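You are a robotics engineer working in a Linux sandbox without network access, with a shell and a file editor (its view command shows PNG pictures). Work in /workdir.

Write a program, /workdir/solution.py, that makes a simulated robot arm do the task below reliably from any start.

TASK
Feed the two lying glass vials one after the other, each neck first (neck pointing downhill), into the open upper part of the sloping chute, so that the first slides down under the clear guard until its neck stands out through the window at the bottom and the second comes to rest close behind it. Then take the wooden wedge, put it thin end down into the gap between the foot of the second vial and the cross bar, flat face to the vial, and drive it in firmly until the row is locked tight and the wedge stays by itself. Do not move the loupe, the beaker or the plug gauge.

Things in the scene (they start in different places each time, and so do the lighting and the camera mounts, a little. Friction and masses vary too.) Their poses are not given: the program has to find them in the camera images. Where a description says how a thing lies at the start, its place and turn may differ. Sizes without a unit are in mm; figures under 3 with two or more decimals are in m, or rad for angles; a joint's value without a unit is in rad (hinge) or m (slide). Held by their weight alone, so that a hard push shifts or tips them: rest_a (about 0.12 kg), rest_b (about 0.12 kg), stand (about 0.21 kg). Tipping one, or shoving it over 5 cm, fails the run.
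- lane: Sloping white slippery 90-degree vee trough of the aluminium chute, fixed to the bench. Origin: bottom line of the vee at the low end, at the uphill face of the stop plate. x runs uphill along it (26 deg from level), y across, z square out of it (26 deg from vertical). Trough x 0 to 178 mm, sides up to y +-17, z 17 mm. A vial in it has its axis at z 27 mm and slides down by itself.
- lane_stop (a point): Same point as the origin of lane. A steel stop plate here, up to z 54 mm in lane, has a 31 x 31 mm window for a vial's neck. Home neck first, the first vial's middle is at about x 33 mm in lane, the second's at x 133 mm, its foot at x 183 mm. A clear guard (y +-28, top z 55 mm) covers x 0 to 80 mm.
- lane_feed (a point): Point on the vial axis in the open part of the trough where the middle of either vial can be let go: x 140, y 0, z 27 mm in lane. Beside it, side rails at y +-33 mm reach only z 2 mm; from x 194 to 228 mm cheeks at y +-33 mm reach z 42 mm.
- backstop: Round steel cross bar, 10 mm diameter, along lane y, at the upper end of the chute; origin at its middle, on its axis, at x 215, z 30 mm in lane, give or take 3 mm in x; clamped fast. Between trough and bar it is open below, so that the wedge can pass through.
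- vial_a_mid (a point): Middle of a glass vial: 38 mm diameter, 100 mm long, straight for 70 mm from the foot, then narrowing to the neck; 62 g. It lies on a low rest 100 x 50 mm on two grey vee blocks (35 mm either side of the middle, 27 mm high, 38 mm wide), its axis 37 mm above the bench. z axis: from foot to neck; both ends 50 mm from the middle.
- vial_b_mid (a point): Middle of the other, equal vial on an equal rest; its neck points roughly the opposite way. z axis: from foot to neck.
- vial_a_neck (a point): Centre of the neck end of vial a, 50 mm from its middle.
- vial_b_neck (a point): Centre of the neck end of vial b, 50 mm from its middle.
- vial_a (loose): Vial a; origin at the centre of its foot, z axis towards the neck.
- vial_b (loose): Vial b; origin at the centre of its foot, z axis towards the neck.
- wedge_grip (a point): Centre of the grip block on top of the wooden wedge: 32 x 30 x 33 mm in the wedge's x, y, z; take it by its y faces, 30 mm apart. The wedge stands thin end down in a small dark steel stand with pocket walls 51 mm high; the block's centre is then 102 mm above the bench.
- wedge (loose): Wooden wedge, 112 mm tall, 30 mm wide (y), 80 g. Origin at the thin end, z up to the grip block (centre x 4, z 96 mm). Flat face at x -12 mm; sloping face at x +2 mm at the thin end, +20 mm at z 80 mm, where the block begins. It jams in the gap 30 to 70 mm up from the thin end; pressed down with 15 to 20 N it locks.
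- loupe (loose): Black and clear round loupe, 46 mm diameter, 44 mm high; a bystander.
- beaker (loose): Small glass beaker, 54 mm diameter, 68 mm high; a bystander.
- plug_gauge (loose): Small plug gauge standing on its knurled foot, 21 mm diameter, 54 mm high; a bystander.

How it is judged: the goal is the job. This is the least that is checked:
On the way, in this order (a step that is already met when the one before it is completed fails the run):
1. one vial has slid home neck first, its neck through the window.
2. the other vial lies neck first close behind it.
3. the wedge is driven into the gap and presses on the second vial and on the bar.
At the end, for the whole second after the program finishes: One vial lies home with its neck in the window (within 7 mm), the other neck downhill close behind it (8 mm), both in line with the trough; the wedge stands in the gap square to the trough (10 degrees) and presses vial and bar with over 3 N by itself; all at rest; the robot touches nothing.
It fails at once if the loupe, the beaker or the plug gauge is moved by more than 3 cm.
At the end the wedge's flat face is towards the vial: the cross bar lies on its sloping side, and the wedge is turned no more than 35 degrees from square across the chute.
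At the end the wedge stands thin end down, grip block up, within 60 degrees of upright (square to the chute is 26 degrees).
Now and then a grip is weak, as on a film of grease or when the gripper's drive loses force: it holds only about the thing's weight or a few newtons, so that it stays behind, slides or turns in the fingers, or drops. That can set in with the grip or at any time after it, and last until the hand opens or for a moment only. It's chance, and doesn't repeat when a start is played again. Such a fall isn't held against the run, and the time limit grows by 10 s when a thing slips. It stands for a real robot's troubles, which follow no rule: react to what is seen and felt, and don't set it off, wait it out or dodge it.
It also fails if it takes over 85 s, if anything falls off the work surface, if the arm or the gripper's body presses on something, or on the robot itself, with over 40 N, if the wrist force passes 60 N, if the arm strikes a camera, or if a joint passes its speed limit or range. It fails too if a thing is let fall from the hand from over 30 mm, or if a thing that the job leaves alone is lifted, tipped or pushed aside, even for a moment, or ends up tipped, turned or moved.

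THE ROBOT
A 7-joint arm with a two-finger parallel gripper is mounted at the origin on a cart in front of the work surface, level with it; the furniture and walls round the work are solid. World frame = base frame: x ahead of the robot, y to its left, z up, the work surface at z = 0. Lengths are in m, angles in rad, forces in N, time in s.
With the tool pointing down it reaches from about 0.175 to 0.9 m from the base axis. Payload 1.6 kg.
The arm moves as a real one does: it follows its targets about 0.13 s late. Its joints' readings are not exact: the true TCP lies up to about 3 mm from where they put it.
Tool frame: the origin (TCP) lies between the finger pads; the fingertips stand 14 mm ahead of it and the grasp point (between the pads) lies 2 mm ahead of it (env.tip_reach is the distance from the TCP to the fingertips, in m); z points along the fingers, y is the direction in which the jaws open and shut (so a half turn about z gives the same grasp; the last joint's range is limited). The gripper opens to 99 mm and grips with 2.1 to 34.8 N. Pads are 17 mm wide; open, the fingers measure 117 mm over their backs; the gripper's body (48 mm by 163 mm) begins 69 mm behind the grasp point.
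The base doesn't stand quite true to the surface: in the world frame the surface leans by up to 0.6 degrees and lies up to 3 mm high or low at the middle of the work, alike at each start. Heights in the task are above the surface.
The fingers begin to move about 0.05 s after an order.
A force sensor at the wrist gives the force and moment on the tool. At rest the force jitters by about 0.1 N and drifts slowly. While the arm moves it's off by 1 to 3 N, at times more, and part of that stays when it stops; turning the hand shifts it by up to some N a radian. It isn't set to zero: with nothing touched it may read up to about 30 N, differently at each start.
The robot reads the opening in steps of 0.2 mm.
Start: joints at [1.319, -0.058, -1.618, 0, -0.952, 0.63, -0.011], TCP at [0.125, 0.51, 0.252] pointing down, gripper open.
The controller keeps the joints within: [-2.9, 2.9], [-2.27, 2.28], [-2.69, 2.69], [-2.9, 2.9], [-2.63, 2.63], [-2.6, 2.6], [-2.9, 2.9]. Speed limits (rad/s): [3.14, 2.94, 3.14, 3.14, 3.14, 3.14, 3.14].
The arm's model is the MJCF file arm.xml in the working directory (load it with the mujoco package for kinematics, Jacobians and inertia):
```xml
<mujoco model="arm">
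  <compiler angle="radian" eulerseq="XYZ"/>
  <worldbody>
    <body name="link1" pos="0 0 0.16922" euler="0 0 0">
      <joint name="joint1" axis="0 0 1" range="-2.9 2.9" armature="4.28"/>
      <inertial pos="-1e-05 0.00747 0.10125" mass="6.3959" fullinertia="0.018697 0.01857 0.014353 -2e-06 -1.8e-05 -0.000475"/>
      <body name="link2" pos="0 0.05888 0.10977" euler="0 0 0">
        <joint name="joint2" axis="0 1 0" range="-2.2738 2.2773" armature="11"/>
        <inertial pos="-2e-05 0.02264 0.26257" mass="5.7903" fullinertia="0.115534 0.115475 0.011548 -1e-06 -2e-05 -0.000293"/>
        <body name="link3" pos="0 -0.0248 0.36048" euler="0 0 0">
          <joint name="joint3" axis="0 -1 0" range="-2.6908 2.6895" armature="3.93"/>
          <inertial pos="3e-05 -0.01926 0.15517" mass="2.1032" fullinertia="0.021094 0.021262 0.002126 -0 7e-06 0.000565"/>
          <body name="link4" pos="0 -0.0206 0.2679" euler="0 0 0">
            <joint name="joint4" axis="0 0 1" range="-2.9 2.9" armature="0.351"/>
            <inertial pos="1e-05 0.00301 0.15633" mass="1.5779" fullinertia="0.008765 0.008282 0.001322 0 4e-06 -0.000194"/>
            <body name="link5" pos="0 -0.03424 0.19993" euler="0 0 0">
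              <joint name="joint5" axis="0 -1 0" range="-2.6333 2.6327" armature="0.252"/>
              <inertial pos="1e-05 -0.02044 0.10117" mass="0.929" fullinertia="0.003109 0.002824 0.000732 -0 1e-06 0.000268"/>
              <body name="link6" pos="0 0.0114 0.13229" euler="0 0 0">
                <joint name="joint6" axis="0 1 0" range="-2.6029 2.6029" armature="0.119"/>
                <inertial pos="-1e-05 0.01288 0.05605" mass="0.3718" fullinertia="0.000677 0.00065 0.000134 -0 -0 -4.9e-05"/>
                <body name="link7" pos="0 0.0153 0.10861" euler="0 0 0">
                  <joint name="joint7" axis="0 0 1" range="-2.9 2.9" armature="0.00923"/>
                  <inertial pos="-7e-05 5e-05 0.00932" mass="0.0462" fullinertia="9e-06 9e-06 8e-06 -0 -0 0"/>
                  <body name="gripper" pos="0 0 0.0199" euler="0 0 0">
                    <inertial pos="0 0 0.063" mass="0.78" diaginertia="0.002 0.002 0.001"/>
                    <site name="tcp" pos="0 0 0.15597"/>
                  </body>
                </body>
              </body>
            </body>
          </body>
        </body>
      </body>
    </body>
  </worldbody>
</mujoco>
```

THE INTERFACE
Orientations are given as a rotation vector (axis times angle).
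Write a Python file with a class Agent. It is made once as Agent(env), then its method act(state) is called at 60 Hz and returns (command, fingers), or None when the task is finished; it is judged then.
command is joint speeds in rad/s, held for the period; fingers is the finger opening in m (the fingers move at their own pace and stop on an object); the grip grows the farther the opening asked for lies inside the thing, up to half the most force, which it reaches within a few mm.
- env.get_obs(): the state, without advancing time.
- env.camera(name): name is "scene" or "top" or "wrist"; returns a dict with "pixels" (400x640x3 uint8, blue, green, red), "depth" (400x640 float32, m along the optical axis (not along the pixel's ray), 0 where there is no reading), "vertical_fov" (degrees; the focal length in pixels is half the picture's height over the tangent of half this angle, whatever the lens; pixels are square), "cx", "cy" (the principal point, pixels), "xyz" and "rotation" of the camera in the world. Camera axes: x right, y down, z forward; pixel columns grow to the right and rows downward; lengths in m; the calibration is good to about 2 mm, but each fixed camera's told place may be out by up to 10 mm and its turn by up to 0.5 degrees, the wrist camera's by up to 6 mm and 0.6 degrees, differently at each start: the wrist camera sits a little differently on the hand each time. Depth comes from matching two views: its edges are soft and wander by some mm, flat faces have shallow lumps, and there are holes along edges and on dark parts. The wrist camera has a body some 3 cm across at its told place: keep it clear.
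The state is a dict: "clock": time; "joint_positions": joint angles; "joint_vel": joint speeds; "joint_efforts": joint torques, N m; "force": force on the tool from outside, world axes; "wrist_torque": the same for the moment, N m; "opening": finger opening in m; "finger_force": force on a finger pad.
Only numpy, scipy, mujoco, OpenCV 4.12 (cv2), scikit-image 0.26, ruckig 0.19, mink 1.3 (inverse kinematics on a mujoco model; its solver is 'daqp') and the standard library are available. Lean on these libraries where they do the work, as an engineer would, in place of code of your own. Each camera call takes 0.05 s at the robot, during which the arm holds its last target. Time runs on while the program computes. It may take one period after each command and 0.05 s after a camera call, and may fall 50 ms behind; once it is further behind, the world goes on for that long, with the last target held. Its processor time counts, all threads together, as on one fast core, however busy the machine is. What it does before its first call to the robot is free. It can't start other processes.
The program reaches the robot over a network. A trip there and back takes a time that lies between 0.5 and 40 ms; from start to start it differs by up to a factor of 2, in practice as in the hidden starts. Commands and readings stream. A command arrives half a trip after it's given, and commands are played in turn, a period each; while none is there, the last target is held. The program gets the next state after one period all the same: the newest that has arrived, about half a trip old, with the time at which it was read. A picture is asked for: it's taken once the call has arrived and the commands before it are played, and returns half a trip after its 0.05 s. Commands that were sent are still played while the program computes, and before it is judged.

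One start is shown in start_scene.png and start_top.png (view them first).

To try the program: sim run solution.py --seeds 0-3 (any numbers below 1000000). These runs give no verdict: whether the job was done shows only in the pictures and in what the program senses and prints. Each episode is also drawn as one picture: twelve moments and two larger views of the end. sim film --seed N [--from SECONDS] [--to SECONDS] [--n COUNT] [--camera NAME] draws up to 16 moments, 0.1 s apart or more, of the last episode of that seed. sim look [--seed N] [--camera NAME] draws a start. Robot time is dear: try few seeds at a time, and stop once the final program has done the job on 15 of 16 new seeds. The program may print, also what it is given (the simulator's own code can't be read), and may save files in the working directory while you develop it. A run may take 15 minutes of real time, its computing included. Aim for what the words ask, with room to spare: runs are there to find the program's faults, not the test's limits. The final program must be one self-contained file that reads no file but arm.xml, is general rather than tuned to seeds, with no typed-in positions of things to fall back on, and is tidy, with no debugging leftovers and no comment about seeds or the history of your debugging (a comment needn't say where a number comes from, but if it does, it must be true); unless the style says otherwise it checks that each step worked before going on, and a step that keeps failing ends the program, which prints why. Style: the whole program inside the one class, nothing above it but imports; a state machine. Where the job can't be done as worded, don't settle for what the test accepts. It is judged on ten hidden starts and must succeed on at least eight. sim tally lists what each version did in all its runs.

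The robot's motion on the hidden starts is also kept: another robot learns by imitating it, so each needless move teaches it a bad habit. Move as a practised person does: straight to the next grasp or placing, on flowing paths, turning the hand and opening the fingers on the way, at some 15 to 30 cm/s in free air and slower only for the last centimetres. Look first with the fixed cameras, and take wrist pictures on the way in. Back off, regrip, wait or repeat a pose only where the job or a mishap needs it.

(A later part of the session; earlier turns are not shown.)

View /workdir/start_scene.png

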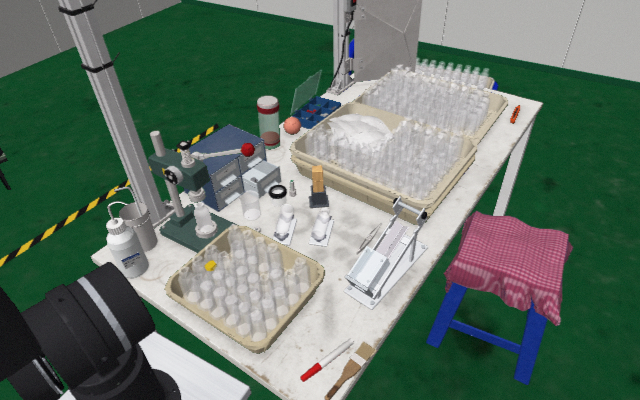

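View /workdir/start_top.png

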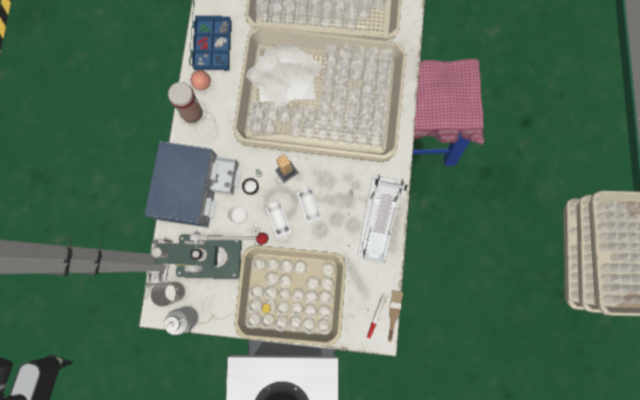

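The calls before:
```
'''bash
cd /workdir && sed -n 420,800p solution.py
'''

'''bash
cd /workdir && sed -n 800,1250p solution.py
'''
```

```text

    def placing(self, held, uphill=0.0, height=0.0, grasp=None):
        """Hand coordinates that bring the held thing to its place in the chute, plus an offset."""
        grasp = grasp or self.grasp
        if self.thing.shape is self.wedge:
            goal = self.pose(position=(self.foot_x - self.FLAT_X + uphill, 0, height))
            return self.to_hand(self.lane @ goal @ np.linalg.inv(held), grasp.place_turn)
        tool = np.linalg.inv(held)
        neck_down = self.frame((0, 0, 0), (-1, 0, 0), (0, 0, 1))
        spin = np.arctan2(-tool[1, 2], -tool[0, 2])
        tool = neck_down @ self.pose((0, 0, grasp.place_roll - spin)) @ tool
        corners = self.out_of(tool, np.array([(x * self.PAD_HALF_WIDTH, y * 0.019, self.env.tip_reach)
                                              for x in (-1, 1) for y in (-1, 1)]))
        # The fingertips stay above the trough's edges.
        axis_z = max(self.AXIS_Z + 0.002, 0.020 - corners[:, 2].min())
        goal = self.pose(position=(self.FEED_X + uphill, 0, axis_z + height))
        return self.to_hand(self.lane @ goal @ tool, grasp.place_turn)

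    def grasp_options(self, parking):
        """Tool pose in the thing's frame, width, and cost for being unlike the plain grasp."""
        half_turns = (np.eye(4), self.pose((0, 0, np.pi)))
        if self.thing.shape is self.vial:
            rolls = np.radians([0, 20, -20, 45, -45, 90, -90, 135, -135, 180])
            for roll, pitch, half in itertools.product(rolls, np.radians([0, 20, -20, 38, -38]), half_turns):
                # Near the centre of mass, with the fingertips 8.5 mm past the axis.
                tips = self.env.tip_reach * np.cos(pitch) + self.PAD_HALF_WIDTH * abs(np.sin(pitch))
                tool = self.frame((tips - 0.0085, 0, -0.005), (-1, 0, 0), (0, 0, 1)) @ self.pose((0, pitch, 0))
                yield self.pose((0, 0, roll)) @ tool @ half, self.VIAL_WIDTH, 4 * abs(pitch)
            return
        # For parking, the wedge may be taken square from the side anywhere along its length.
        heights = (0.096, 0.07, 0.045) if parking else (0.096,)
        pitches = np.radians([90, -90, 70, -70] if parking else [0, 18, -18, 35, -35, 50, -50, 63, -63])
        for z, across, pitch, half in itertools.product(heights, (0, 1), pitches, half_turns):
            thickness = self.THIN_END + self.TAPER * min(z, 0.08)
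            tool = self.pose((0, 0, across * np.pi / 2), (self.FLAT_X + thickness / 2, 0, z))
            tool = tool @ self.frame((0, 0, 0), (0, 0, -1), (-1, 0, 0)) @ self.pose((0, pitch, 0))
            tool = tool @ self.pose(position=(0, 0, -0.005 - 0.005 * abs(np.sin(pitch))))
            cost = 20 * abs(z - 0.07) if parking else 5 * abs(pitch) + 6 * across
            yield tool @ half, thickness if across else self.WEDGE_WIDTH, cost

    def choose_grasp(self, pose, parking=None):
        """The cheapest grasp that is clear and reachable at both ends of the carry, or None.

        The carry ends in the chute, or at the pose `parking` if one is given.
        """
        is_vial = self.thing.shape is self.vial
        options = []
        for number, ((tool, width, cost), room) in enumerate(itertools.product(self.grasp_options(parking is not None), (0.024, 0.011))):
            lean = np.arccos(np.clip(-(pose @ tool)[2, 2], -1, 1))
            if lean < np.radians(60):
                cost += 4 * lean + (room < 0.02) + 3 * self.thing.bad_grasps.count(number)
                options.append(SimpleNamespace(number=number, tool=tool, width=width, room=room, cost=cost, parking=parking,
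                                               across=not is_vial and width != self.WEDGE_WIDTH, standoff=0.07 if is_vial else 0.055))
        ranked = []
        for option in sorted(options, key=lambda option: option.cost):
            if ranked and option.cost > min(entry[0] for entry in ranked):
                break
            for hand in self.windings(pose @ option.tool):
                crowding = self.way_in_crowding(hand, option)
                if crowding > 0.008 or not self.reachable(hand):
                    continue
                for roll in np.radians([0, 9, -9] if is_vial else [0]):
                    grasp = SimpleNamespace(**vars(option), turn=hand[5], place_roll=roll, place_turn=0.0)
                    if parking is None:
                        place = self.to_pose(self.placing(np.linalg.inv(grasp.tool), grasp=grasp))[0]
                    else:
                        place = parking @ grasp.tool
                    turns = [end[5] for end in self.windings(place)
                             if self.way_in_crowding(end, grasp, fingers=parking is not None) < 0.008 and self.reachable(end)]
                    if turns:
                        grasp.place_turn = turns[0]
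                        turning = abs(hand[5] - self.path[-1, 5]) + abs(turns[0] - hand[5]) + abs(turns[0])
                        ranked.append((grasp.cost + 0.08 * turning + 2 * abs(roll) + 500 * crowding, grasp))
                        break
                yield
        return min(ranked, key=lambda entry: entry[0])[1] if ranked else None

    def way_in_crowding(self, hand, grasp, fingers=True):
        way_in = np.array([self.backed_off(hand, d) for d in np.linspace(0, grasp.standoff, 6)])
        return self.crowding(way_in, grasp.width + grasp.room, 0.003 if fingers else -np.inf)

    def choose_parking(self):
        """A grasp that moves an awkwardly fallen thing to a free spot where it can be taken properly."""
        thing = self.thing
        if self.tries >= self.MAX_TRIES:
            raise self.Mishap(f"the {thing.name} does not come to lie where it can be taken")
        centre = self.out_of(thing.pose, thing.shape.centre)
        lowest = self.out_of(thing.pose, thing.shape.surface)[:, 2].min()
        heading = np.arctan2(thing.pose[1, 2], thing.pose[0, 2])
        middle = 0.6 * thing.origin[:2, 3] + 0.4 * self.second_home()[:2, 3]
        self.tries += 1
        for turn, dx, dy in itertools.product((-0.6, -0.4, 0, 0.5), (0, 0.025, -0.025, 0.05), np.arange(0.06, -0.061, -0.015)):
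            # The wedge's block, or the vial's neck, goes roughly towards the robot.
            spot = np.r_[middle + (dx, dy), centre[2] - lowest]
            parking = self.pose((0, 0, np.pi + turn - heading), spot) @ self.pose(position=-centre) @ thing.pose
            if thing.shape.distance(self.into(parking, self.obstacles.data)).min() < 0.008:
                continue
            if (yield from self.choose_grasp(parking)):
                grasp = yield from self.choose_grasp(thing.pose, parking)
                if grasp:
                    return grasp
        raise self.Mishap(f"there is no free grasp on the {thing.name}")

    # ------------------------------------------------------------------ motion

    def servo(self):
        """Joint speeds that take the commanded arm to the next point of the path."""
        travel = np.linalg.norm(self.path[:2, :3][-1] - self.path[0, :3])
        self.wrist_task.gain = min(0.02, 5 * travel)
        if len(self.path) > 1 and self.speed_held % 3 == 0:
            self.path = self.path[1:]
        speed = self.ik_speed(self.arm, self.to_pose(self.path[0])[0])
        # When a joint cannot keep up, the path slows down rather than the hand leaving it.
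        excess = np.abs(speed).max() / self.MAX_JOINT_SPEED
        self.speed_held = self.speed_held + 1 if excess > 1.2 else 0
        speed /= max(1.0, excess)
        self.arm.integrate_inplace(speed, self.DT)
        return speed

    def ik_speed(self, arm, pose):
        self.tool_task.set_target(mink.SE3.from_matrix(pose))
        self.wrist_task.set_target(np.eye(7)[5] * self.wrist_bend(pose))
        return mink.solve_ik(arm, [self.tool_task, self.wrist_task], self.DT, "daqp",
                             damping=1e-6, limits=self.joint_limits)

    @staticmethod
    def wrist_bend(pose):
        """Joint 6 is kept straight, unless the hand points back towards the base."""
        inward = -pose[:2, 2] @ pose[:2, 3] / np.linalg.norm(pose[:2, 3])
        return 1.5 * np.arcsin(np.clip(inward, 0, 0.8))

    def tool(self):
        """The tool's pose according to the joint readings."""
        self.probe.update(self.obs["joint_positions"])
        return self.probe.get_transform_frame_to_world("tcp", "site").as_matrix()

    def windings(self, pose):
        """The hand coordinates of a pose that may lie within the last joint's range."""
        bearing = np.arctan2(pose[1, 3], pose[0, 3])
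        hand = self.to_hand(pose, bearing)
        other = hand - [0, 0, 0, 0, 0, np.copysign(2 * np.pi, hand[5] - bearing)]
        return [hand, other] if abs(hand[5] - bearing) > 2.5 else [hand]

    def reachable(self, hand):
        if np.linalg.norm(hand[3:5]) > np.radians(72):
            return False
        bearing = np.arctan2(hand[1], hand[0])
        pose = self.to_pose(hand)[0]
        self.probe.update(np.array([bearing, 0.2, -1.5, 0, -1.3, self.wrist_bend(pose), np.clip(bearing - hand[5], -2.8, 2.8)]))
        for _ in range(10):
            step = self.ik_speed(self.probe, pose) * self.DT
            self.probe.integrate_inplace(step / max(1.0, 2 * np.abs(step).max()), 1.0)
            if np.linalg.norm(self.tool_task.compute_error(self.probe)) < 0.002:
                return bool(np.all(np.abs(self.probe.q) < self.probe.model.jnt_range[:, 1] - 0.09))
        return False

    def stroke(self, path, goal, limits, overlap=np.inf, after=0.0):
        """The path with a jerk-limited straight stroke to the goal laid over it.

        The stroke begins `overlap` seconds before the path ends, but not before the path has
        covered the distance `after`. Overlapping strokes round the corners.
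        """
        delta = goal - path[-1]
        sweep = np.arctan2(goal[1], goal[0]) - np.arctan2(path[-1, 1], path[-1, 0])
        turn = max(np.linalg.norm(delta[3:]), abs(delta[5] - sweep))
        length = max(np.linalg.norm(delta[:3]), self.TURN_RADIUS * turn, 1e-6)
        request, profile = ruckig.InputParameter(1), ruckig.Trajectory(1)
        request.target_position = [length]
        request.max_velocity, request.max_acceleration, request.max_jerk = ([limit] for limit in limits)
        self.profiler.calculate(request, profile)
        ticks = int(profile.duration / self.DT) + 2
        share = np.array([profile.at_time(min(i * self.DT, profile.duration))[0][0] for i in range(ticks)]) / length
        covered = np.linalg.norm(path[:, :3] - path[0, :3], axis=1)
        start = int(max(len(path) - 1 - overlap / self.DT, np.argmax(covered >= min(after, covered.max()))))
        path = np.pad(path, ((0, max(0, start + ticks - len(path))), (0, 0)), mode="edge")
        return path + np.pad(share, (start, len(path) - start - ticks), mode="edge")[:, None] * delta

    def move(self, goal, limits, overlap=np.inf):
        self.path = self.stroke(self.path, goal, limits, overlap)

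    def plan(self, goal, lift=None, held=None):
        """The shortest flowing path to the goal that keeps clear of the clutter.

        With `lift`, the hand first moves along that vector, and rises on while it sets off.
        """
        start = self.path[-1]
        chord = goal - start
        side = np.array([-chord[1], chord[0], 0]) / max(np.hypot(*chord[:2]), 1e-6)
        free = 0.0 if lift is None else np.linalg.norm(lift)
        rises = [max(chord[2] * share, free + 0.035) for share in (0.7, 1.0, 0.4)] if free else [0.0]
        bends = itertools.product((0.5, 0.72, 1.0, 0.15), (0, 0.06, -0.06, 0.12, -0.12, 0.18, -0.18), (0, 0.04, 0.09, 0.16))
        bends = [None] + sorted((bend for bend in bends if any(bend[1:])),
                                key=lambda bend: np.hypot(*bend[1:]) + 0.15 * (bend[0] in (1.0, 0.15)))

        def build(rise, bend):
            path, origin, overlap = self.path, start, 0.45
            if rise:
                origin = start + np.r_[lift * rise / free, 0, 0, 0]
                path, overlap = self.stroke(path, origin, self.TRAVEL), np.inf
            if bend is None:
                return self.stroke(path, goal, self.TRAVEL, overlap, free)
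            via = origin + bend[0] * (goal - origin) + np.r_[bend[1] * side + [0, 0, bend[2]], 0, 0, 0]
            return self.stroke(self.stroke(path, via, self.TRAVEL, overlap, free), goal, self.TRAVEL, 0.6)

        best = (np.inf, None, None)
        for count, (bend, rise) in enumerate(itertools.product(bends, rises)):
            crowding = self.crowding(build(rise, bend)[::4], self.fingers, 0.03, held, free + 0.02 if free else 0.0)
            best = min(best, (crowding, rise, bend), key=lambda entry: entry[0])
            # The longer the search, the less spare room is asked for.
            if best[0] < min(0.006 + 1e-4 * count, 0.016):
                break
            if count % 3 == 2:
                yield
        if best[0] > 0.028:
            raise self.Mishap("there is no clear way")
        return build(*best[1:])

    def crowding(self, hands, opening, margin, held=None, leaving=None):
        """How far the hand, wrist and load come inside `margin` of the clutter, or beyond reach.

        On a route, `leaving` is the distance over which fingers and load are still in the thing's
        old place; and near both ends the margin shrinks to what the ends themselves have.
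        """
        poses = self.to_pose(hands)
        balls = [(0, y, z, 0.028) for y in (-0.058, -0.02, 0.02, 0.058) for z in (-0.09, -0.135)]
        balls += [(0, 0, z, 0.028) for z in (-0.18, -0.215, -0.25)] + [(-0.08, 0.005, -0.136, 0.022)]
        balls += [(0, s * (opening / 2 + 0.004), z, r) for s in (-1, 1) for z, r in ((0.008, 0.007), (-0.01, 0.008), (-0.04, 0.012))]
        if held is not None:
            balls += [(*centre, 0.018) for centre in self.out_of(held, self.thing.shape.spine)]
        balls = np.array(balls)
        centres = np.einsum("nij,bj->nbi", poses[:, :3, :3], balls[:, :3]) + poses[:, None, :3, 3]
        # The wrist's housings stick out along the axes of joints 5 and 6, square to the forearm.
        joint5, joint6 = (poses[:, :3, 3] - back * poses[:, :3, 2] for back in (0.417, 0.285))
        forearm = joint5 - self.ELBOW
        forearm /= np.linalg.norm(forearm, axis=1, keepdims=True)
        left = np.cross(forearm, poses[:, :3, 2])
        left /= np.linalg.norm(left, axis=1, keepdims=True)
        wrist = [joint6 + d * left for d in (-0.085, -0.04, 0)] + [joint5 + d * left for d in (-0.03, 0.01, 0.055)]
        wrist += [(joint5 + joint6) / 2 - 0.025 * left] + [joint5 - d * forearm + 0.015 * left for d in (0.07, 0.14, 0.21)]
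        centres = np.concatenate([centres, np.stack(wrist, axis=1)], axis=1)
        radii = np.r_[balls[:, 3], [0.037] * 3, [0.043] * (len(wrist) - 3)]
        gaps = np.minimum(self.obstacles.query(centres, distance_upper_bound=0.075)[0], centres[..., 2] + 0.004) - radii
        wanted = np.broadcast_to(np.where(radii > 0.02, max(margin, 0.02), margin), gaps.shape)
        if leaving is not None:
            for end in (0, -1):
                wanted = np.minimum(wanted, gaps[end] + 0.15 * np.linalg.norm(centres - centres[end], axis=2))
            gaps[(np.linalg.norm(centres - centres[0], axis=2) < leaving) & (radii < 0.02)] = np.inf
        stretch = np.linalg.norm(joint6 - self.STRETCH_CENTRE, axis=1).max() - self.MAX_STRETCH
        return max(0.0, (wanted - gaps).max(), stretch)

    def follow(self, within=0.0, guard=None, touch_below=None):
        """Run the path until its end is `within` that distance, watching the grip and the force.

        A push of over `guard` newtons is a mishap, unless the wedge's thin end is already below
        the lane height `touch_below`.
        """
        self.free_force = self.obs["force"].copy()
        while len(self.path) > 1:
            rest = self.path[-1] - self.path[0]
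            if np.linalg.norm(rest[:3]) < within and np.linalg.norm(rest[3:]) < 0.3:
                return
            self.check_hold()
            push = np.linalg.norm(self.obs["force"] - self.free_force)
            if guard and push > guard:
                self.path = self.path[:1]
                if touch_below is not None and self.wedge_height() < touch_below:
                    return
                raise self.Mishap("the hand met something on its way")
            if push < 4:
                self.free_force += 0.03 * (self.obs["force"] - self.free_force)
            yield

    def brake(self):
        """Come to rest smoothly along the present path."""
        ticks = np.r_[0, np.cumsum(np.linspace(1, 0, 18))]
        self.path = np.stack([np.interp(ticks, np.arange(len(self.path)), column) for column in self.path.T], axis=1)

    def settle(self, guard=None):
        yield from self.follow(guard=guard)
        yield from self.wait(self.LAG)

    def wait(self, seconds):
        for _ in range(round(seconds / self.DT)):
            yield

    def backed_off(self, hand, distance):
        return hand - np.r_[distance * self.to_pose(hand)[0, :3, 2], 0, 0, 0]

    # ------------------------------------------------------------------ pictures

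    def look(self, name):
        """A picture as a grid of world points, without the smeared depth edges and the robot."""
        shot = self.env.camera(name)
        step = 2 if name == "wrist" else 1
        depth = shot["depth"]
        filled = np.where(depth > 0, depth, cv2.medianBlur(depth, 3))
        spread = cv2.morphologyEx(filled, cv2.MORPH_GRADIENT, np.ones((3, 3), np.uint8))
        view = SimpleNamespace(name=name, step=step, depth=filled, pixels=shot["pixels"][::step, ::step], cx=shot["cx"], cy=shot["cy"],
                               focal=depth.shape[0] / 2 / np.tan(np.radians(shot["vertical_fov"]) / 2),
                               camera=self.pose(shot["rotation"], shot["xyz"]), tolerance=0.004 if step == 2 else 0.008)
        crest = filled - cv2.erode(filled, np.ones((3, 3), np.uint8)) < 0.004
        view.valid = ((filled > 0) & ((spread < 0.003 + 0.02 * filled) | (crest & (filled < cv2.blur(filled, (3, 3))))))[::step, ::step]
        rows, columns = np.indices(depth.shape, np.float32)[:, ::step, ::step]
        rays = np.dstack([(columns - view.cx) / view.focal, (rows - view.cy) / view.focal, np.ones_like(rows)])
        if name == "wrist":
            if self.camera_on_tool is None:
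                self.camera_on_tool = np.linalg.inv(self.tool()) @ view.camera
            view.tool = view.camera @ np.linalg.inv(self.camera_on_tool)
            view.camera = view.tool @ self.mounts[name] @ self.camera_on_tool
        else:
            view.camera = self.mounts[name] @ view.camera
        view.grid = cv2.transform((rays * filled[::step, ::step, None]).astype(np.float32), view.camera[:3])
        view.valid &= (view.grid[..., 2] > -0.04) & (np.hypot(view.grid[..., 0], view.grid[..., 1]) < 0.95)
        points = view.grid[view.valid]
        robot = self.on_fingers(view.tool, points) if name == "wrist" else self.on_arm(points)
        view.robot_points = points[robot]
        view.valid[view.valid] = ~robot
        view.points = points[~robot]
        self.mark_wood(view)
        return view

    def on_fingers(self, tool, points):
        x, y, z = self.into(tool, points).T
        beyond = np.abs(y) - self.obs["opening"] / 2
        return (z < -0.055) & (np.abs(x) < 0.035) | (np.abs(x) < 0.022) & (beyond > -0.007) & (beyond < 0.022) & (z < 0.02)

    def on_arm(self, points):
        tool = self.tool()
        x, y, z = np.abs(self.into(tool, points) - [0, 0, -0.08]).T
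        inside = (x < 0.045) & (y < 0.1) & (z < 0.11)
        joints = self.probe.data.xpos[1:]
        for a, b in zip(joints[:-1], joints[1:]):
            along = np.clip((points - a) @ (b - a) / ((b - a) @ (b - a)), 0, 1)
            inside |= np.linalg.norm(points - a - along[:, None] * (b - a), axis=1) < 0.135
        return inside

    def calibrate_wrist(self):
        """Shift the wrist camera so that it sees the open finger pads where they really are."""
        self.mounts["wrist"] = np.eye(4)
        view = self.look("wrist")
        points = self.into(view.tool, view.robot_points)
        errors = []
        for side in (-1, 1):
            finger = points[(points[:, 1] * side > 0) & (points[:, 2] > -0.02)] * [1, side, 1]
            pad = finger[finger[:, 2] < 0.003]
            if len(pad) < 40:
                raise self.Mishap("the wrist camera does not see the fingers")
            edge = np.percentile(pad[:, 0], 15)
            inner = np.median(pad[(pad[:, 0] > edge + 0.003) & (pad[:, 0] < edge + 0.012), 1])
            edge = np.median(pad[pad[:, 1] > inner + 0.002, 0])
            tip = np.percentile(finger[:, 2], 98)
            # The depth picture loses the last 4 mm or so of a fingertip.
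            errors.append((edge + self.PAD_HALF_WIDTH, side * inner, tip + 0.004 - self.env.tip_reach))
        self.mounts["wrist"] = self.pose(position=-np.clip(np.mean(errors, axis=0), -0.007, 0.007))

    def level(self, view):
        """Correct a fixed camera so that it sees the bench at height zero."""
        points = view.points[(np.abs(view.points[:, 2]) < 0.035) & (view.points[:, 0] > 0.2)][::8].astype(float)
        centre = points.mean(axis=0)
        terms = np.c_[points[:, :2] - centre[:2], np.ones(len(points))]
        a, b, c = least_squares(lambda k: terms @ k - points[:, 2], [0, 0, np.percentile(points[:, 2], 35)],
                                jac=lambda k: terms.copy(), loss="cauchy", f_scale=0.002).x
        centre[2] = c
        self.correct_view(view, self.pose((-b, a, 0), centre * [1, 1, 0]) @ self.pose(position=-centre))
        return view

    def shift_view(self, view, shift):
        self.correct_view(view, self.pose(position=shift))

    def correct_view(self, view, correction):
        self.mounts[view.name] = correction @ self.mounts[view.name]
        view.camera = correction @ view.camera
        view.grid = cv2.transform(view.grid, correction[:3])
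        view.points = view.grid[view.valid]
        self.mark_wood(view)

    def shift_map(self, shift):
        """Carry the fixed cameras' error, as the wrist camera shows it, over to all they saw."""
        for view in self.first_views.values():
            self.shift_view(view, shift)
        for pose in [self.lane] + [thing.pose for thing in self.todo]:
```

```text
        for pose in [self.lane] + [thing.pose for thing in self.todo]:
            pose[:3, 3] += shift
        self.clutter += shift

    def map_obstacles(self, *clouds):
        """Thin point clouds to a cloud of clutter, without the bench, the chute and stray points."""
        points = np.concatenate(clouds)
        points = points[points[:, 2] > 0.012]
        cells = (np.round(points / 0.007).astype(np.int64) + 512) @ [1 << 20, 1 << 10, 1]
        points = points[np.unique(cells, return_index=True)[1]]
        supported = np.isfinite(cKDTree(points).query(points, [3], distance_upper_bound=0.014)[0][:, 0])
        self.clutter = points[supported & (self.chute.distance(self.into(self.lane, points)) > 0.01)]

    def drop_from_map(self, thing):
        """Take the thing out of the clutter and renew the obstacles.

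        Tall things, seen only from above, get some thickness; the chute comes from its model.
        """
        self.clutter = self.clutter[thing.shape.distance(self.into(thing.pose, self.clutter)) > 0.011]
        parts = [self.clutter, self.clutter[self.clutter[:, 2] > 0.2] - [0, 0, 0.02], self.out_of(self.lane, self.chute.surface)]
        if self.fed == 2:
            parts.append(self.out_of(self.second_home(), self.vial.surface[:500]))
        self.obstacles = cKDTree(np.concatenate(parts))

    @staticmethod
    def mark_wood(view):
        """Mark wood-coloured pixels.

        The white bench is the colour reference. Saturation differs from camera to camera, so the
        reddest wood in the picture sets the level that parts the wedge from the beige trays.
        """
        bench = view.pixels[view.valid & (np.abs(view.grid[..., 2]) < 0.008)][::5]
        white = np.median(bench, axis=0) + 1 if len(bench) > 50 else np.full(3, 128)
        blue, green, red = np.moveaxis(view.pixels.astype(np.float32) / white.astype(np.float32), 2, 0)
        redness = (red - green) / (green + 0.05)
        brown = (green > 1.04 * blue) & (red - green < 2.2 * (green - blue))
        reddest = np.sort(redness[brown & view.valid & (view.grid[..., 2] > 0.015)])[-120:]
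        view.wood = brown & (redness > np.clip(0.55 * reddest[:1].sum(), 0.07, 0.18))
        view.to_wood = cv2.distanceTransform((~view.wood).astype(np.uint8), cv2.DIST_L2, 3)

    # ------------------------------------------------------------------ finding things

    def patches(self, view, mask, least):
        count, labels, stats, _ = cv2.connectedComponentsWithStats(mask.astype(np.uint8), connectivity=4)
        return [view.grid[labels == i].astype(float) for i in range(1, count) if stats[i, cv2.CC_STAT_AREA] >= least]

    def find_chute(self, view):
        """The guard is the flat patch that slopes like the lane; the whole chute is fitted from it."""
        smooth = cv2.blur(view.grid, (7, 7))
        normal = np.cross(np.gradient(smooth, axis=0), np.gradient(smooth, axis=1))
        slope = np.arctan2(np.hypot(normal[..., 0], normal[..., 1]), np.abs(normal[..., 2]))
        mask = view.valid & (np.abs(slope - self.SLOPE) < 0.14) & (smooth[..., 2] > 0.06) & (smooth[..., 2] < 0.14)
        mask = cv2.morphologyEx(mask.astype(np.uint8), cv2.MORPH_OPEN, np.ones((5, 5), np.uint8))
        for patch in sorted(self.patches(view, mask, 60), key=len, reverse=True)[:3]:
            centre = patch.mean(axis=0)
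            uphill = np.linalg.lstsq((patch - centre)[:, :2], (patch - centre)[:, 2], rcond=None)[0]
            points = view.points[np.linalg.norm(view.points - centre, axis=1) < 0.21]
            starts = [self.pose((0, 0, np.arctan2(uphill[1], uphill[0]) + turn), centre) @ self.pose((0, -self.SLOPE, 0))
                      @ self.pose(position=(-self.GUARD_MIDDLE, 0, -self.GUARD_TOP))
                      for turn in np.radians(np.arange(-21, 22, 3))]
            starts.sort(key=lambda pose: self.chute_misfit(points, pose))
            fits = [self.fit(view, points, self.chute, pose, (0.004, 0.003, 0.002), self.LANE_FREEDOM) for pose in starts[:2]]
            lane = min(fits, key=lambda pose: self.chute_misfit(points, pose))
            if self.chute_misfit(points, lane) < 0.4:
                x, y, z = self.into(lane, points).T
                guard = x[(np.abs(z - self.GUARD_TOP) < 0.005) & (np.abs(y) < 0.025) & (np.abs(x - 0.04) < 0.06)]
                return lane @ self.pose(position=(np.mean(np.percentile(guard, (3, 97))) - self.GUARD_MIDDLE, 0, 0))
        raise self.Mishap("the chute was not found")

    def find_standing_wedge(self, view, doubt=0.0):
        """The wedge and its stand are fitted as one shape; their offset tells which way it faces.

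        A near tie goes to the way that needs less turning, and the wrist picture has the last word.
        """
        found = []
        for patch in self.patches(view, view.valid & view.wood & (view.grid[..., 2] > 0.055), 40):
            if np.ptp(patch[:, :2], axis=0).max() > 0.08:
                continue
            column = view.points[np.linalg.norm((view.points - patch.mean(axis=0))[:, :2], axis=1) < 0.025]
            top = column[np.abs(column[:, 2] - self.STANDING_HEIGHT) < 0.009]
            if len(top) < 15:
                continue
            block = np.median(top, axis=0)
            cloud = view.points[(np.linalg.norm((view.points - block)[:, :2], axis=1) < 0.04) & (view.points[:, 2] > 0.012)]
            for turn in np.arange(4) * np.pi / 2:
                stand = self.pose((0, 0, turn), block * [1, 1, 0]) @ self.pose(position=(-0.009, 0, 0))
                stand = self.fit(view, cloud, self.stand, stand, (0.005, view.tolerance / 4), np.eye(6)[[0, 1, 2, 5]])
                misfit = self.misfit(cloud, self.stand, stand, 0.6 * view.tolerance) - doubt * stand[:3, 0] @ self.lane[:3, 0]
                found.append((misfit, stand @ self.wedge_in_stand))
                yield
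        if not found or min(misfit for misfit, _ in found) > 0.55:
            return None
        return min(found, key=lambda entry: entry[0])[1]

    def find(self, view, shape, mask):
        """Poses of the shape that explain patches of the mask, best first."""
        found = []
        for patch in self.patches(view, mask, 60):
            centre = patch.mean(axis=0)
            axes = np.linalg.svd(patch - centre, full_matrices=False)[2]
            length, width, _ = np.ptp((patch - centre) @ axes.T, axis=0)
            if not (0.05 < length < 0.14 and 0.015 < width < 0.07):
                continue
            towards = view.camera[:3, 3] - centre
            centre = centre - 0.012 * towards / np.linalg.norm(towards)
            starts = [self.frame(centre, sign * axes[0], (0.01, 0, 1)) @ self.pose((0, 0, spin)) @ self.pose(position=-shape.centre)
                      for sign in (1, -1) for spin in ([0] if shape is self.vial else np.arange(4) * np.pi / 2)]
            found.append((yield from self.best_fit(view, patch, shape, starts)))
        return [pose for _, pose in sorted(found, key=lambda entry: entry[0]) if self.explains(view, shape, pose)]

    def best_fit(self, view, points, shape, starts, free=None):
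        """The best of the fits from several starts, after its error."""
        fits = []
        for start in starts:
            pose = self.fit(view, points, shape, start, (0.007, 0.003, view.tolerance / 4), free)
            if shape is self.wedge:
                error = self.wedge_error(view, pose, points)
            else:
                error = 2 * self.misfit(points, shape, pose, view.tolerance) - self.agreement(view, shape, pose)
            fits.append((error, pose))
            yield
        return min(fits, key=lambda entry: entry[0])

    def explains(self, view, shape, pose):
        """Whether the picture shows the shape at that pose, and little else right round it."""
        points = self.own_points(view, shape)
        local = self.into(pose, points)
        near = points[(shape.distance(local) < 0.010) & ((points[:, 2] > pose[2, 3]) | (shape is self.wedge))]
        return self.agreement(view, shape, pose) > 0.3 and self.misfit(near, shape, pose, view.tolerance) < 0.42

    def find_again(self, view):
        """The pose of a lost thing, or None. The likely places are tried first."""
        thing = self.thing
        if view.name == "wrist":
            places = [thing.origin, thing.pose]
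            if thing.shape is self.wedge:
                places.insert(0, self.lane @ self.pose(position=(self.foot_x - self.FLAT_X, 0, self.jam_height() + 0.01)))
            for place in places:
                pose = yield from self.sight(view, place)
                if pose is not None and np.linalg.norm(self.into(place, self.out_of(pose, thing.shape.centre)) - thing.shape.centre) < 0.03:
                    return pose
        mask = view.valid & (view.grid[..., 2] > 0.008) & (view.grid[..., 2] < 0.24)
        if thing.shape is self.wedge:
            mask &= view.wood
        else:
            points = view.grid[mask]
            mask[mask] = (points[:, 2] > 0.018) & np.isinf(self.obstacles.query(points, distance_upper_bound=0.009)[0])
        for pose in (yield from self.find(view, thing.shape, mask)):
            if np.sum(thing.shape.distance(self.into(pose, self.clutter)) < 0.002) < 25:
                return pose
        return None

    def own_points(self, view, shape):
        return view.grid[view.valid & view.wood] if shape is self.wedge else view.points

    def sight(self, view, guess):
        """The pose of the thing to be grasped, near a guess, from a wrist picture; None if it is not there."""
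        shape = self.thing.shape
        points = self.own_points(view, shape)
        points = points[np.linalg.norm(points - self.out_of(guess, shape.centre), axis=1) < 0.085]
        if len(points) < 100:
            return None
        if shape is self.vial:
            points = points[(self.into(guess, points)[:, 0] > -0.003) & (points[:, 2] > 0.012)]
            pose = self.fit(view, points, shape, guess, (0.008, 0.003, 0.001))
            if self.agreement(view, shape, pose) < 0.7:
                _, pose = yield from self.best_fit(view, points, shape, [pose, pose @ self.pose((np.pi, 0, 0))])
        elif guess[2, 2] > 0.98 and guess[2, 3] < 0.015:
            pose = yield from self.find_standing_wedge(view)
            pose = None if pose is None else self.fit(view, points, shape, pose, (0.002, 0.001))
        elif self.over_gap(guess):
            _, pose = yield from self.best_fit(view, points, shape, [guess])
            if not self.in_gap(pose):
                thin_end = self.pose(position=(self.FLAT_X + self.THIN_END / 2, 0, 0))
                swapped = self.pose((0, 0, np.pi)) @ self.pose((0, -np.arctan(self.TAPER), 0))
                starts = [pose, guess @ thin_end @ swapped @ np.linalg.inv(thin_end)]
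                _, pose = yield from self.best_fit(view, points, shape, starts)
        else:
            poses = yield from self.find(view, shape, view.valid & view.wood)
            _, pose = yield from self.best_fit(view, points, shape, [guess] + poses[:1])
        return pose if pose is not None and self.explains(view, shape, pose) else None

    def sight_in_hand(self, view):
        """The pose of the held thing in the tool frame, or None. The pads let it slide and swing only."""
        shape = self.thing.shape
        points = self.own_points(view, shape)
        local = self.into(view.tool, points)
        points = points[(np.abs(local[:, 1]) < 0.022) & (np.linalg.norm(local, axis=1) < 0.125)]
        x, y, z = self.held[:3, :3]
        free = np.array([np.r_[x, 0, 0, 0], np.r_[z, 0, 0, 0], np.r_[0, 0, 0, y]])
        pose = self.fit(view, points, shape, view.tool @ self.held, (0.004, 0.001), free)
        if self.agreement(view, shape, pose) < 0.78:
            starts = [pose] + [view.tool @ self.pose((0, swing, 0)) @ self.held for swing in np.radians([25, -25, 55, -55, 85, -85])]
            if shape is self.wedge:
                starts.append(pose @ self.pose((0, 0, np.pi), self.BLOCK) @ self.pose(position=-self.BLOCK))
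            _, pose = yield from self.best_fit(view, points, shape, starts, free)
        between_pads = shape.distance(self.into(pose, view.tool[None, :3, 3]))[0] < 0.008
        return np.linalg.inv(view.tool) @ pose if between_pads and self.agreement(view, shape, pose) > 0.25 else None

    def sight_chute(self, view):
        """Refine the lane from a wrist picture. An edge fixes the place along it."""
        points = view.points[self.thing.shape.distance(self.into(view.tool @ self.held, view.points)) > 0.006]
        if self.fed == 2:
            # The second vial hides the edges, and its foot is the reference along the lane now.
            points = points[self.vial.distance(self.into(self.second_home(), points)) > 0.007]
            free = np.vstack([np.eye(6)[1:3], self.LANE_FREEDOM[3]])
            lane = self.fit(view, points, self.chute, self.lane, (0.003, 0.001), free)
        else:
            lane = self.fit(view, points, self.chute, self.lane, (0.004, 0.002, 0.001), self.LANE_FREEDOM)
            x, y, z = self.into(lane, points).T
            guard = (np.abs(z - self.GUARD_TOP) < 0.003) & (np.abs(y) < 0.026)
            trough = (np.abs(z - np.abs(y)) < 0.002) & (np.abs(y) < 0.016)
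            for face, end in ((guard, self.GUARD_END), (trough, self.TROUGH_END)):
                near = x[face & (np.abs(x - end + 0.005) < 0.015)]
                if len(near) > 40 and abs(np.percentile(near, 98) - end) < 0.007:
                    lane = lane @ self.pose(position=(np.percentile(near, 98) + 0.001 - end, 0, 0))
                    break
        if self.chute_misfit(points, lane) > 0.45:
            raise self.Mishap("the chute is not where it was seen")
        self.lane = lane

    def sight_gap(self, view):
        """Measure the cross bar and the second vial's foot, between which the wedge must go."""
        points = view.points[self.wedge.distance(self.into(view.tool @ self.held, view.points)) > 0.006]
        x, y, z = self.into(self.lane, points).T
        bar = (np.abs(x - self.BAR_X) < 0.012) & (np.abs(y) < 0.026) & (np.abs(z - self.BAR_Z - 0.004) < 0.005)
        if bar.sum() > 30 and np.ptp(np.percentile(x[bar], (10, 90))) > 0.004:
            self.bar_x = np.clip(np.mean(np.percentile(x[bar], (10, 90))), self.BAR_X - 0.003, self.BAR_X + 0.004)
        foot = (np.abs(x - self.foot_x) < 0.008) & (np.hypot(y, z - self.AXIS_Z) < 0.014)
        if foot.sum() > 20:
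            self.foot_x = np.median(x[foot])

    def neck_in_window(self):
        """Whether the scene camera sees something new stand out from the stop plate's window."""
        before = self.first_views["scene"]
        depth = self.env.camera("scene")["depth"]
        neck = self.into(before.camera, self.out_of(self.lane, np.array([-0.012, 0, self.AXIS_Z + 0.008])))
        column, row = np.round(neck[:2] / neck[2] * before.focal + [before.cx, before.cy]).astype(int)
        window = np.s_[row - 10:row + 11, column - 10:column + 11]
        new = (before.depth[window] - depth[window] > 0.02) & (np.abs(depth[window] - neck[2]) < 0.045)
        return new.sum() >= 15

    def second_home(self, lane=None):
        """Where the second vial comes to rest."""
        return (self.lane if lane is None else lane) @ self.frame((self.SECOND_X, 0, self.AXIS_Z), (-1, 0, 0), (0, 0, 1))

    def second_vial_home(self, view):
        home = self.second_home()
        points = view.points[self.into(self.lane, view.points)[:, 2] > self.AXIS_Z]
        pose = self.fit(view, points, self.vial, home, (0.004, 0.002, 0.001))
        x, y, z = self.into(self.lane, pose[:3, 3])
        if abs(x - self.SECOND_X) > 0.006 or np.hypot(y, z - self.AXIS_Z) > 0.005:
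            return False
        self.foot_x = x + 0.05
        return pose[:3, 2] @ home[:3, 2] > 0.99 and self.agreement(view, self.vial, pose) > 0.4

    def wedge_home(self, view):
        pose = self.fit(view, self.own_points(view, self.wedge), self.wedge, self.thing.pose, (0.004, 0.002, 0.001))
        stayed = self.into(self.thing.pose, pose[:3, 3])[2] < 0.008
        return stayed and self.in_gap(pose) and self.agreement(view, self.wedge, pose) > 0.25

    def fit(self, view, points, shape, pose, scales, free=None):
        """Robust fit of a shape's camera-facing side to points, coarse to fine.

        The wedge is also kept inside its outline in the colour picture.
        The rows of `free` are the motions allowed (shift and turn, in the shape's frame).
        """
        if free is None:
            free = np.eye(6)[:5] if shape is self.vial else np.eye(6)
        free = free * np.repeat([1.0, 1 / shape.radius], 3)
        points = points[np.linalg.norm(points - self.out_of(pose, shape.centre), axis=1) < shape.radius + 4 * scales[0]]
        points = points[::len(points) // 4000 + 1]
        for scale in scales:
            local = self.into(pose, points)
            local = local[np.abs(shape.distance(local)) < 3.5 * scale]
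            local = local[::len(local) // 500 + 1]
            towards = self.into(pose, view.camera[:3, 3]) - local
            towards *= 0.0005 / np.linalg.norm(towards, axis=1, keepdims=True)
            local = local[shape.distance(local + towards) > shape.distance(local - towards) - 0.0002]
            if len(local) < 20:
                break
            edges = self.open_edges(view, pose) if shape is self.wedge else None

            def motion(amounts):
                twist = amounts @ free / 1000
                turn = cv2.Rodrigues(twist[3:])[0]
                return turn, twist[:3] + shape.centre - turn @ shape.centre

            def residuals(amounts):
                turn, shift = motion(amounts)
                gaps = shape.distance((local - shift) @ turn)
                if edges is not None:
                    gaps = np.r_[gaps, 1.5 * self.overhang(view, pose, edges @ turn.T + shift)]
                return np.r_[gaps * 1000, 0.15 * amounts]

            amounts = least_squares(residuals, np.zeros(len(free)), loss="cauchy", f_scale=scale * 1000,
                                    x_scale=10.0, ftol=1e-3, max_nfev=8).x
            step = np.eye(4)
            step[:3, :3], step[:3, 3] = motion(amounts)
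            pose = pose @ step
        return pose

    def misfit(self, points, shape, pose, tolerance):
        """Mean distance of the points from the shape, as a share of the tolerance and at most 1."""
        return np.minimum(np.abs(shape.distance(self.into(pose, points))) / tolerance, 1).mean() if len(points) else 1.0

    def chute_misfit(self, points, lane):
        x, y, z = self.into(lane, points).T
        inside = (x > 0) & (x < 0.23) & (np.abs(y) < 0.04) & (z > 0) & (z < 0.065)
        return self.misfit(points[inside], self.chute, lane, 0.006) if inside.sum() > 200 else 1.0

    def project(self, view, pose, points):
        """Picture columns, rows and depths of points given in a frame."""
        x, y, z = self.into(view.camera, self.out_of(pose, points)).T
        return x / z * view.focal + view.cx, y / z * view.focal + view.cy, z

    def seen_beyond(self, view, pose, points):
        """How far behind each point the camera's depth reading lies; NaN where there is none."""
        columns, rows, depths = self.project(view, pose, points)
        read = map_coordinates(view.depth, (rows, columns), order=0)
        return np.where((read > 0) & (depths > 0), read - depths, np.nan)

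    def overhang(self, view, pose, points):
        """How far points of the wedge stand outside the wood seen in the picture."""
        columns, rows, depths = self.project(view, pose, points)
        pixels = map_coordinates(view.to_wood, (rows / view.step, columns / view.step), output=float, order=1)
        return np.maximum(pixels - 0.5, 0) * view.step * depths / view.focal

    def open_edges(self, view, pose):
        """The wedge's edge points that nothing else hides."""
        edges = self.wedge.edges
        return edges[(self.overhang(view, pose, edges) == 0) | (self.seen_beyond(view, pose, edges) > view.tolerance / 2)]

    def agreement(self, view, shape, pose):
        """Share of the shape's facing surface that the picture shows, less twice what it sees through."""
        towards = self.into(pose, view.camera[:3, 3]) - shape.surface
        facing = shape.surface[np.sum(towards * shape.normals, axis=1) > 0.3 * np.linalg.norm(towards, axis=1)]
        beyond = self.seen_beyond(view, pose, facing)
        return (np.sum(np.abs(beyond) < view.tolerance) - 2 * np.sum(beyond > 2 * view.tolerance)) / max(len(facing), 1)

    def wedge_error(self, view, pose, points):
        """Mean disagreement, in mm, of a wedge pose with the wood's depth and outline."""
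        overhang = np.minimum(self.overhang(view, pose, self.open_edges(view, pose)), 0.01)
        return 1000 * (0.01 * self.misfit(points, self.wedge, pose, 0.01) + 2 * overhang.sum() / len(self.wedge.edges))

    # ------------------------------------------------------------------ shapes and geometry

    @staticmethod
    def make_shape(formula, low, high):
        """A shape's tabulated signed distance, a sample of its surface and its size."""
        low, high, cell, rim = np.array(low), np.array(high), 0.00125, 0.03
        origin = low - rim
        grid = np.stack(np.meshgrid(*(np.arange(a, b + rim, cell) for a, b in zip(origin, high)), indexing="ij"), -1)
        table = np.array([formula(layer.reshape(-1, 3)).reshape(layer.shape[:2]) for layer in grid], np.float32)
        surface, _, normals, _ = marching_cubes(table, 0, spacing=(cell,) * 3)
        keep = np.random.default_rng(0).permutation(len(surface))[:3000]

        def distance(points):
            return map_coordinates(table, ((points - origin) / cell).T, output=float, order=1, cval=rim)

        surface, normals = surface[keep] + origin, -normals[keep]
        edges = surface[distance(surface - 0.004 * normals) > -0.0012][:120]
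        centre = (low + high) / 2
        return SimpleNamespace(distance=distance, surface=surface, normals=normals, edges=edges, centre=centre,
                               radius=np.linalg.norm(high - low) / 2,
                               spine=centre + np.outer([-1, 0, 1], [0, 0, (high - low)[2] / 2 - 0.014]))

    @staticmethod
    def solid(*faces):
        """Signed distance to a convex solid from the signed distances to its faces."""
        faces = np.array(faces)
        return np.sqrt(np.sum(np.maximum(faces, 0) ** 2, axis=0)) + np.minimum(faces.max(axis=0), 0)

    def vial_distance(self, points):
        """Origin at the middle, z towards the neck."""
        x, y, z = points.T
        radius = np.interp(z, [0.021, 0.028, 0.034, 0.040, 0.044], [0.019, 0.0158, 0.0106, 0.0098, 0.0127])
        return self.solid(np.hypot(x, y) - radius, np.abs(z) - 0.05)

    def wedge_distance(self, points):
        x, y, z = points.T
        thickness = self.THIN_END + self.TAPER * np.minimum(z, 0.08)
        return self.solid(np.maximum(self.FLAT_X - x, x - self.FLAT_X - thickness), np.abs(y) - 0.015, np.abs(z - 0.056) - 0.056)

    def stand_distance(self, points):
        """The stand with the wedge leaning in its pocket."""
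        walls = self.solid(*(np.abs(points - [0, 0, 0.0255]) - [0.019, 0.019, 0.0255]).T)
        return np.minimum(walls, self.wedge_distance(self.into(self.wedge_in_stand, points)))

    def chute_distance(self, points):
        x, y, z = points.T
        y = np.abs(y)
        return np.min([
            self.solid(np.abs(x - self.GUARD_MIDDLE) - 0.042, y - 0.028, np.abs(z - 0.053) - 0.002),
            self.solid(np.abs(x + 0.002) - 0.002, y - 0.028, np.abs(z - 0.027) - 0.027),
            self.solid(np.abs(x - 0.089) - 0.089, y - 0.0185, (z - y) / np.sqrt(2), -0.007 - z, z - 0.017),
            self.solid(np.abs(x - 0.150) - 0.007, y - 0.031, np.abs(z + 0.010) - 0.004),
            self.solid(np.abs(x - 0.114) - 0.114, np.abs(y - 0.033) - 0.002, np.abs(z + 0.005) - 0.007),
            self.solid(np.abs(x - 0.211) - 0.017, np.abs(y - 0.033) - 0.002, np.abs(z - 0.021) - 0.021),
            self.solid(np.hypot(np.maximum(np.abs(x - self.BAR_X) - 0.002, 0), z - self.BAR_Z) - self.BAR_RADIUS, y - 0.042),
        ], axis=0)

    @staticmethod
    def pose(rotation=(0, 0, 0), position=(0, 0, 0)):
        pose = np.eye(4)
        pose[:3, :3] = cv2.Rodrigues(np.array(rotation, float))[0]
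        pose[:3, 3] = position
        return pose

    @staticmethod
    def frame(position, z_axis, x_hint):
        z = np.array(z_axis, float) / np.linalg.norm(z_axis)
        y = np.cross(z, x_hint)
        y /= np.linalg.norm(y)
        pose = np.eye(4)
        pose[:3] = np.column_stack([np.cross(y, z), y, z, position])
        return pose

    @staticmethod
    def angle(a, b):
        return Rotation.from_matrix(a[:3, :3].T @ b[:3, :3]).magnitude()

    @staticmethod
    def into(pose, points):
        return (points - pose[:3, 3]) @ pose[:3, :3]

    @staticmethod
    def out_of(pose, points):
        return points @ pose[:3, :3].T + pose[:3, 3]

    def to_pose(self, hands):
        """Tool poses, n x 4 x 4, from hand coordinates."""
        hands = np.atleast_2d(hands)
        turns = Rotation.from_rotvec(hands[:, 3:] * [1, 1, 0]) * Rotation.from_rotvec(hands[:, 3:] * [0, 0, 1])
        poses = np.tile(np.eye(4), (len(hands), 1, 1))
        poses[:, :3, :3] = turns.as_matrix() @ self.HAND_DOWN
        poses[:, :3, 3] = hands[:, :3]
        return poses

    def to_hand(self, pose, near=None):
        """Hand coordinates of a tool pose, with the turn wound nearest to `near` (or the bearing)."""
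        if near is None:
            near = np.arctan2(pose[1, 3], pose[0, 3])
        axis = np.cross([0, 0, -1], pose[:3, 2])
        sine = max(np.linalg.norm(axis), 1e-9)
        lean = axis / sine * np.arctan2(sine, -pose[2, 2])
        twist = self.pose(-lean)[:3, :3] @ pose[:3, :3] @ self.HAND_DOWN
        turn = near + (np.arctan2(twist[1, 0], twist[0, 0]) - near + np.pi) % (2 * np.pi) - np.pi
        return np.r_[pose[:3, 3], lean[:2], turn]
```

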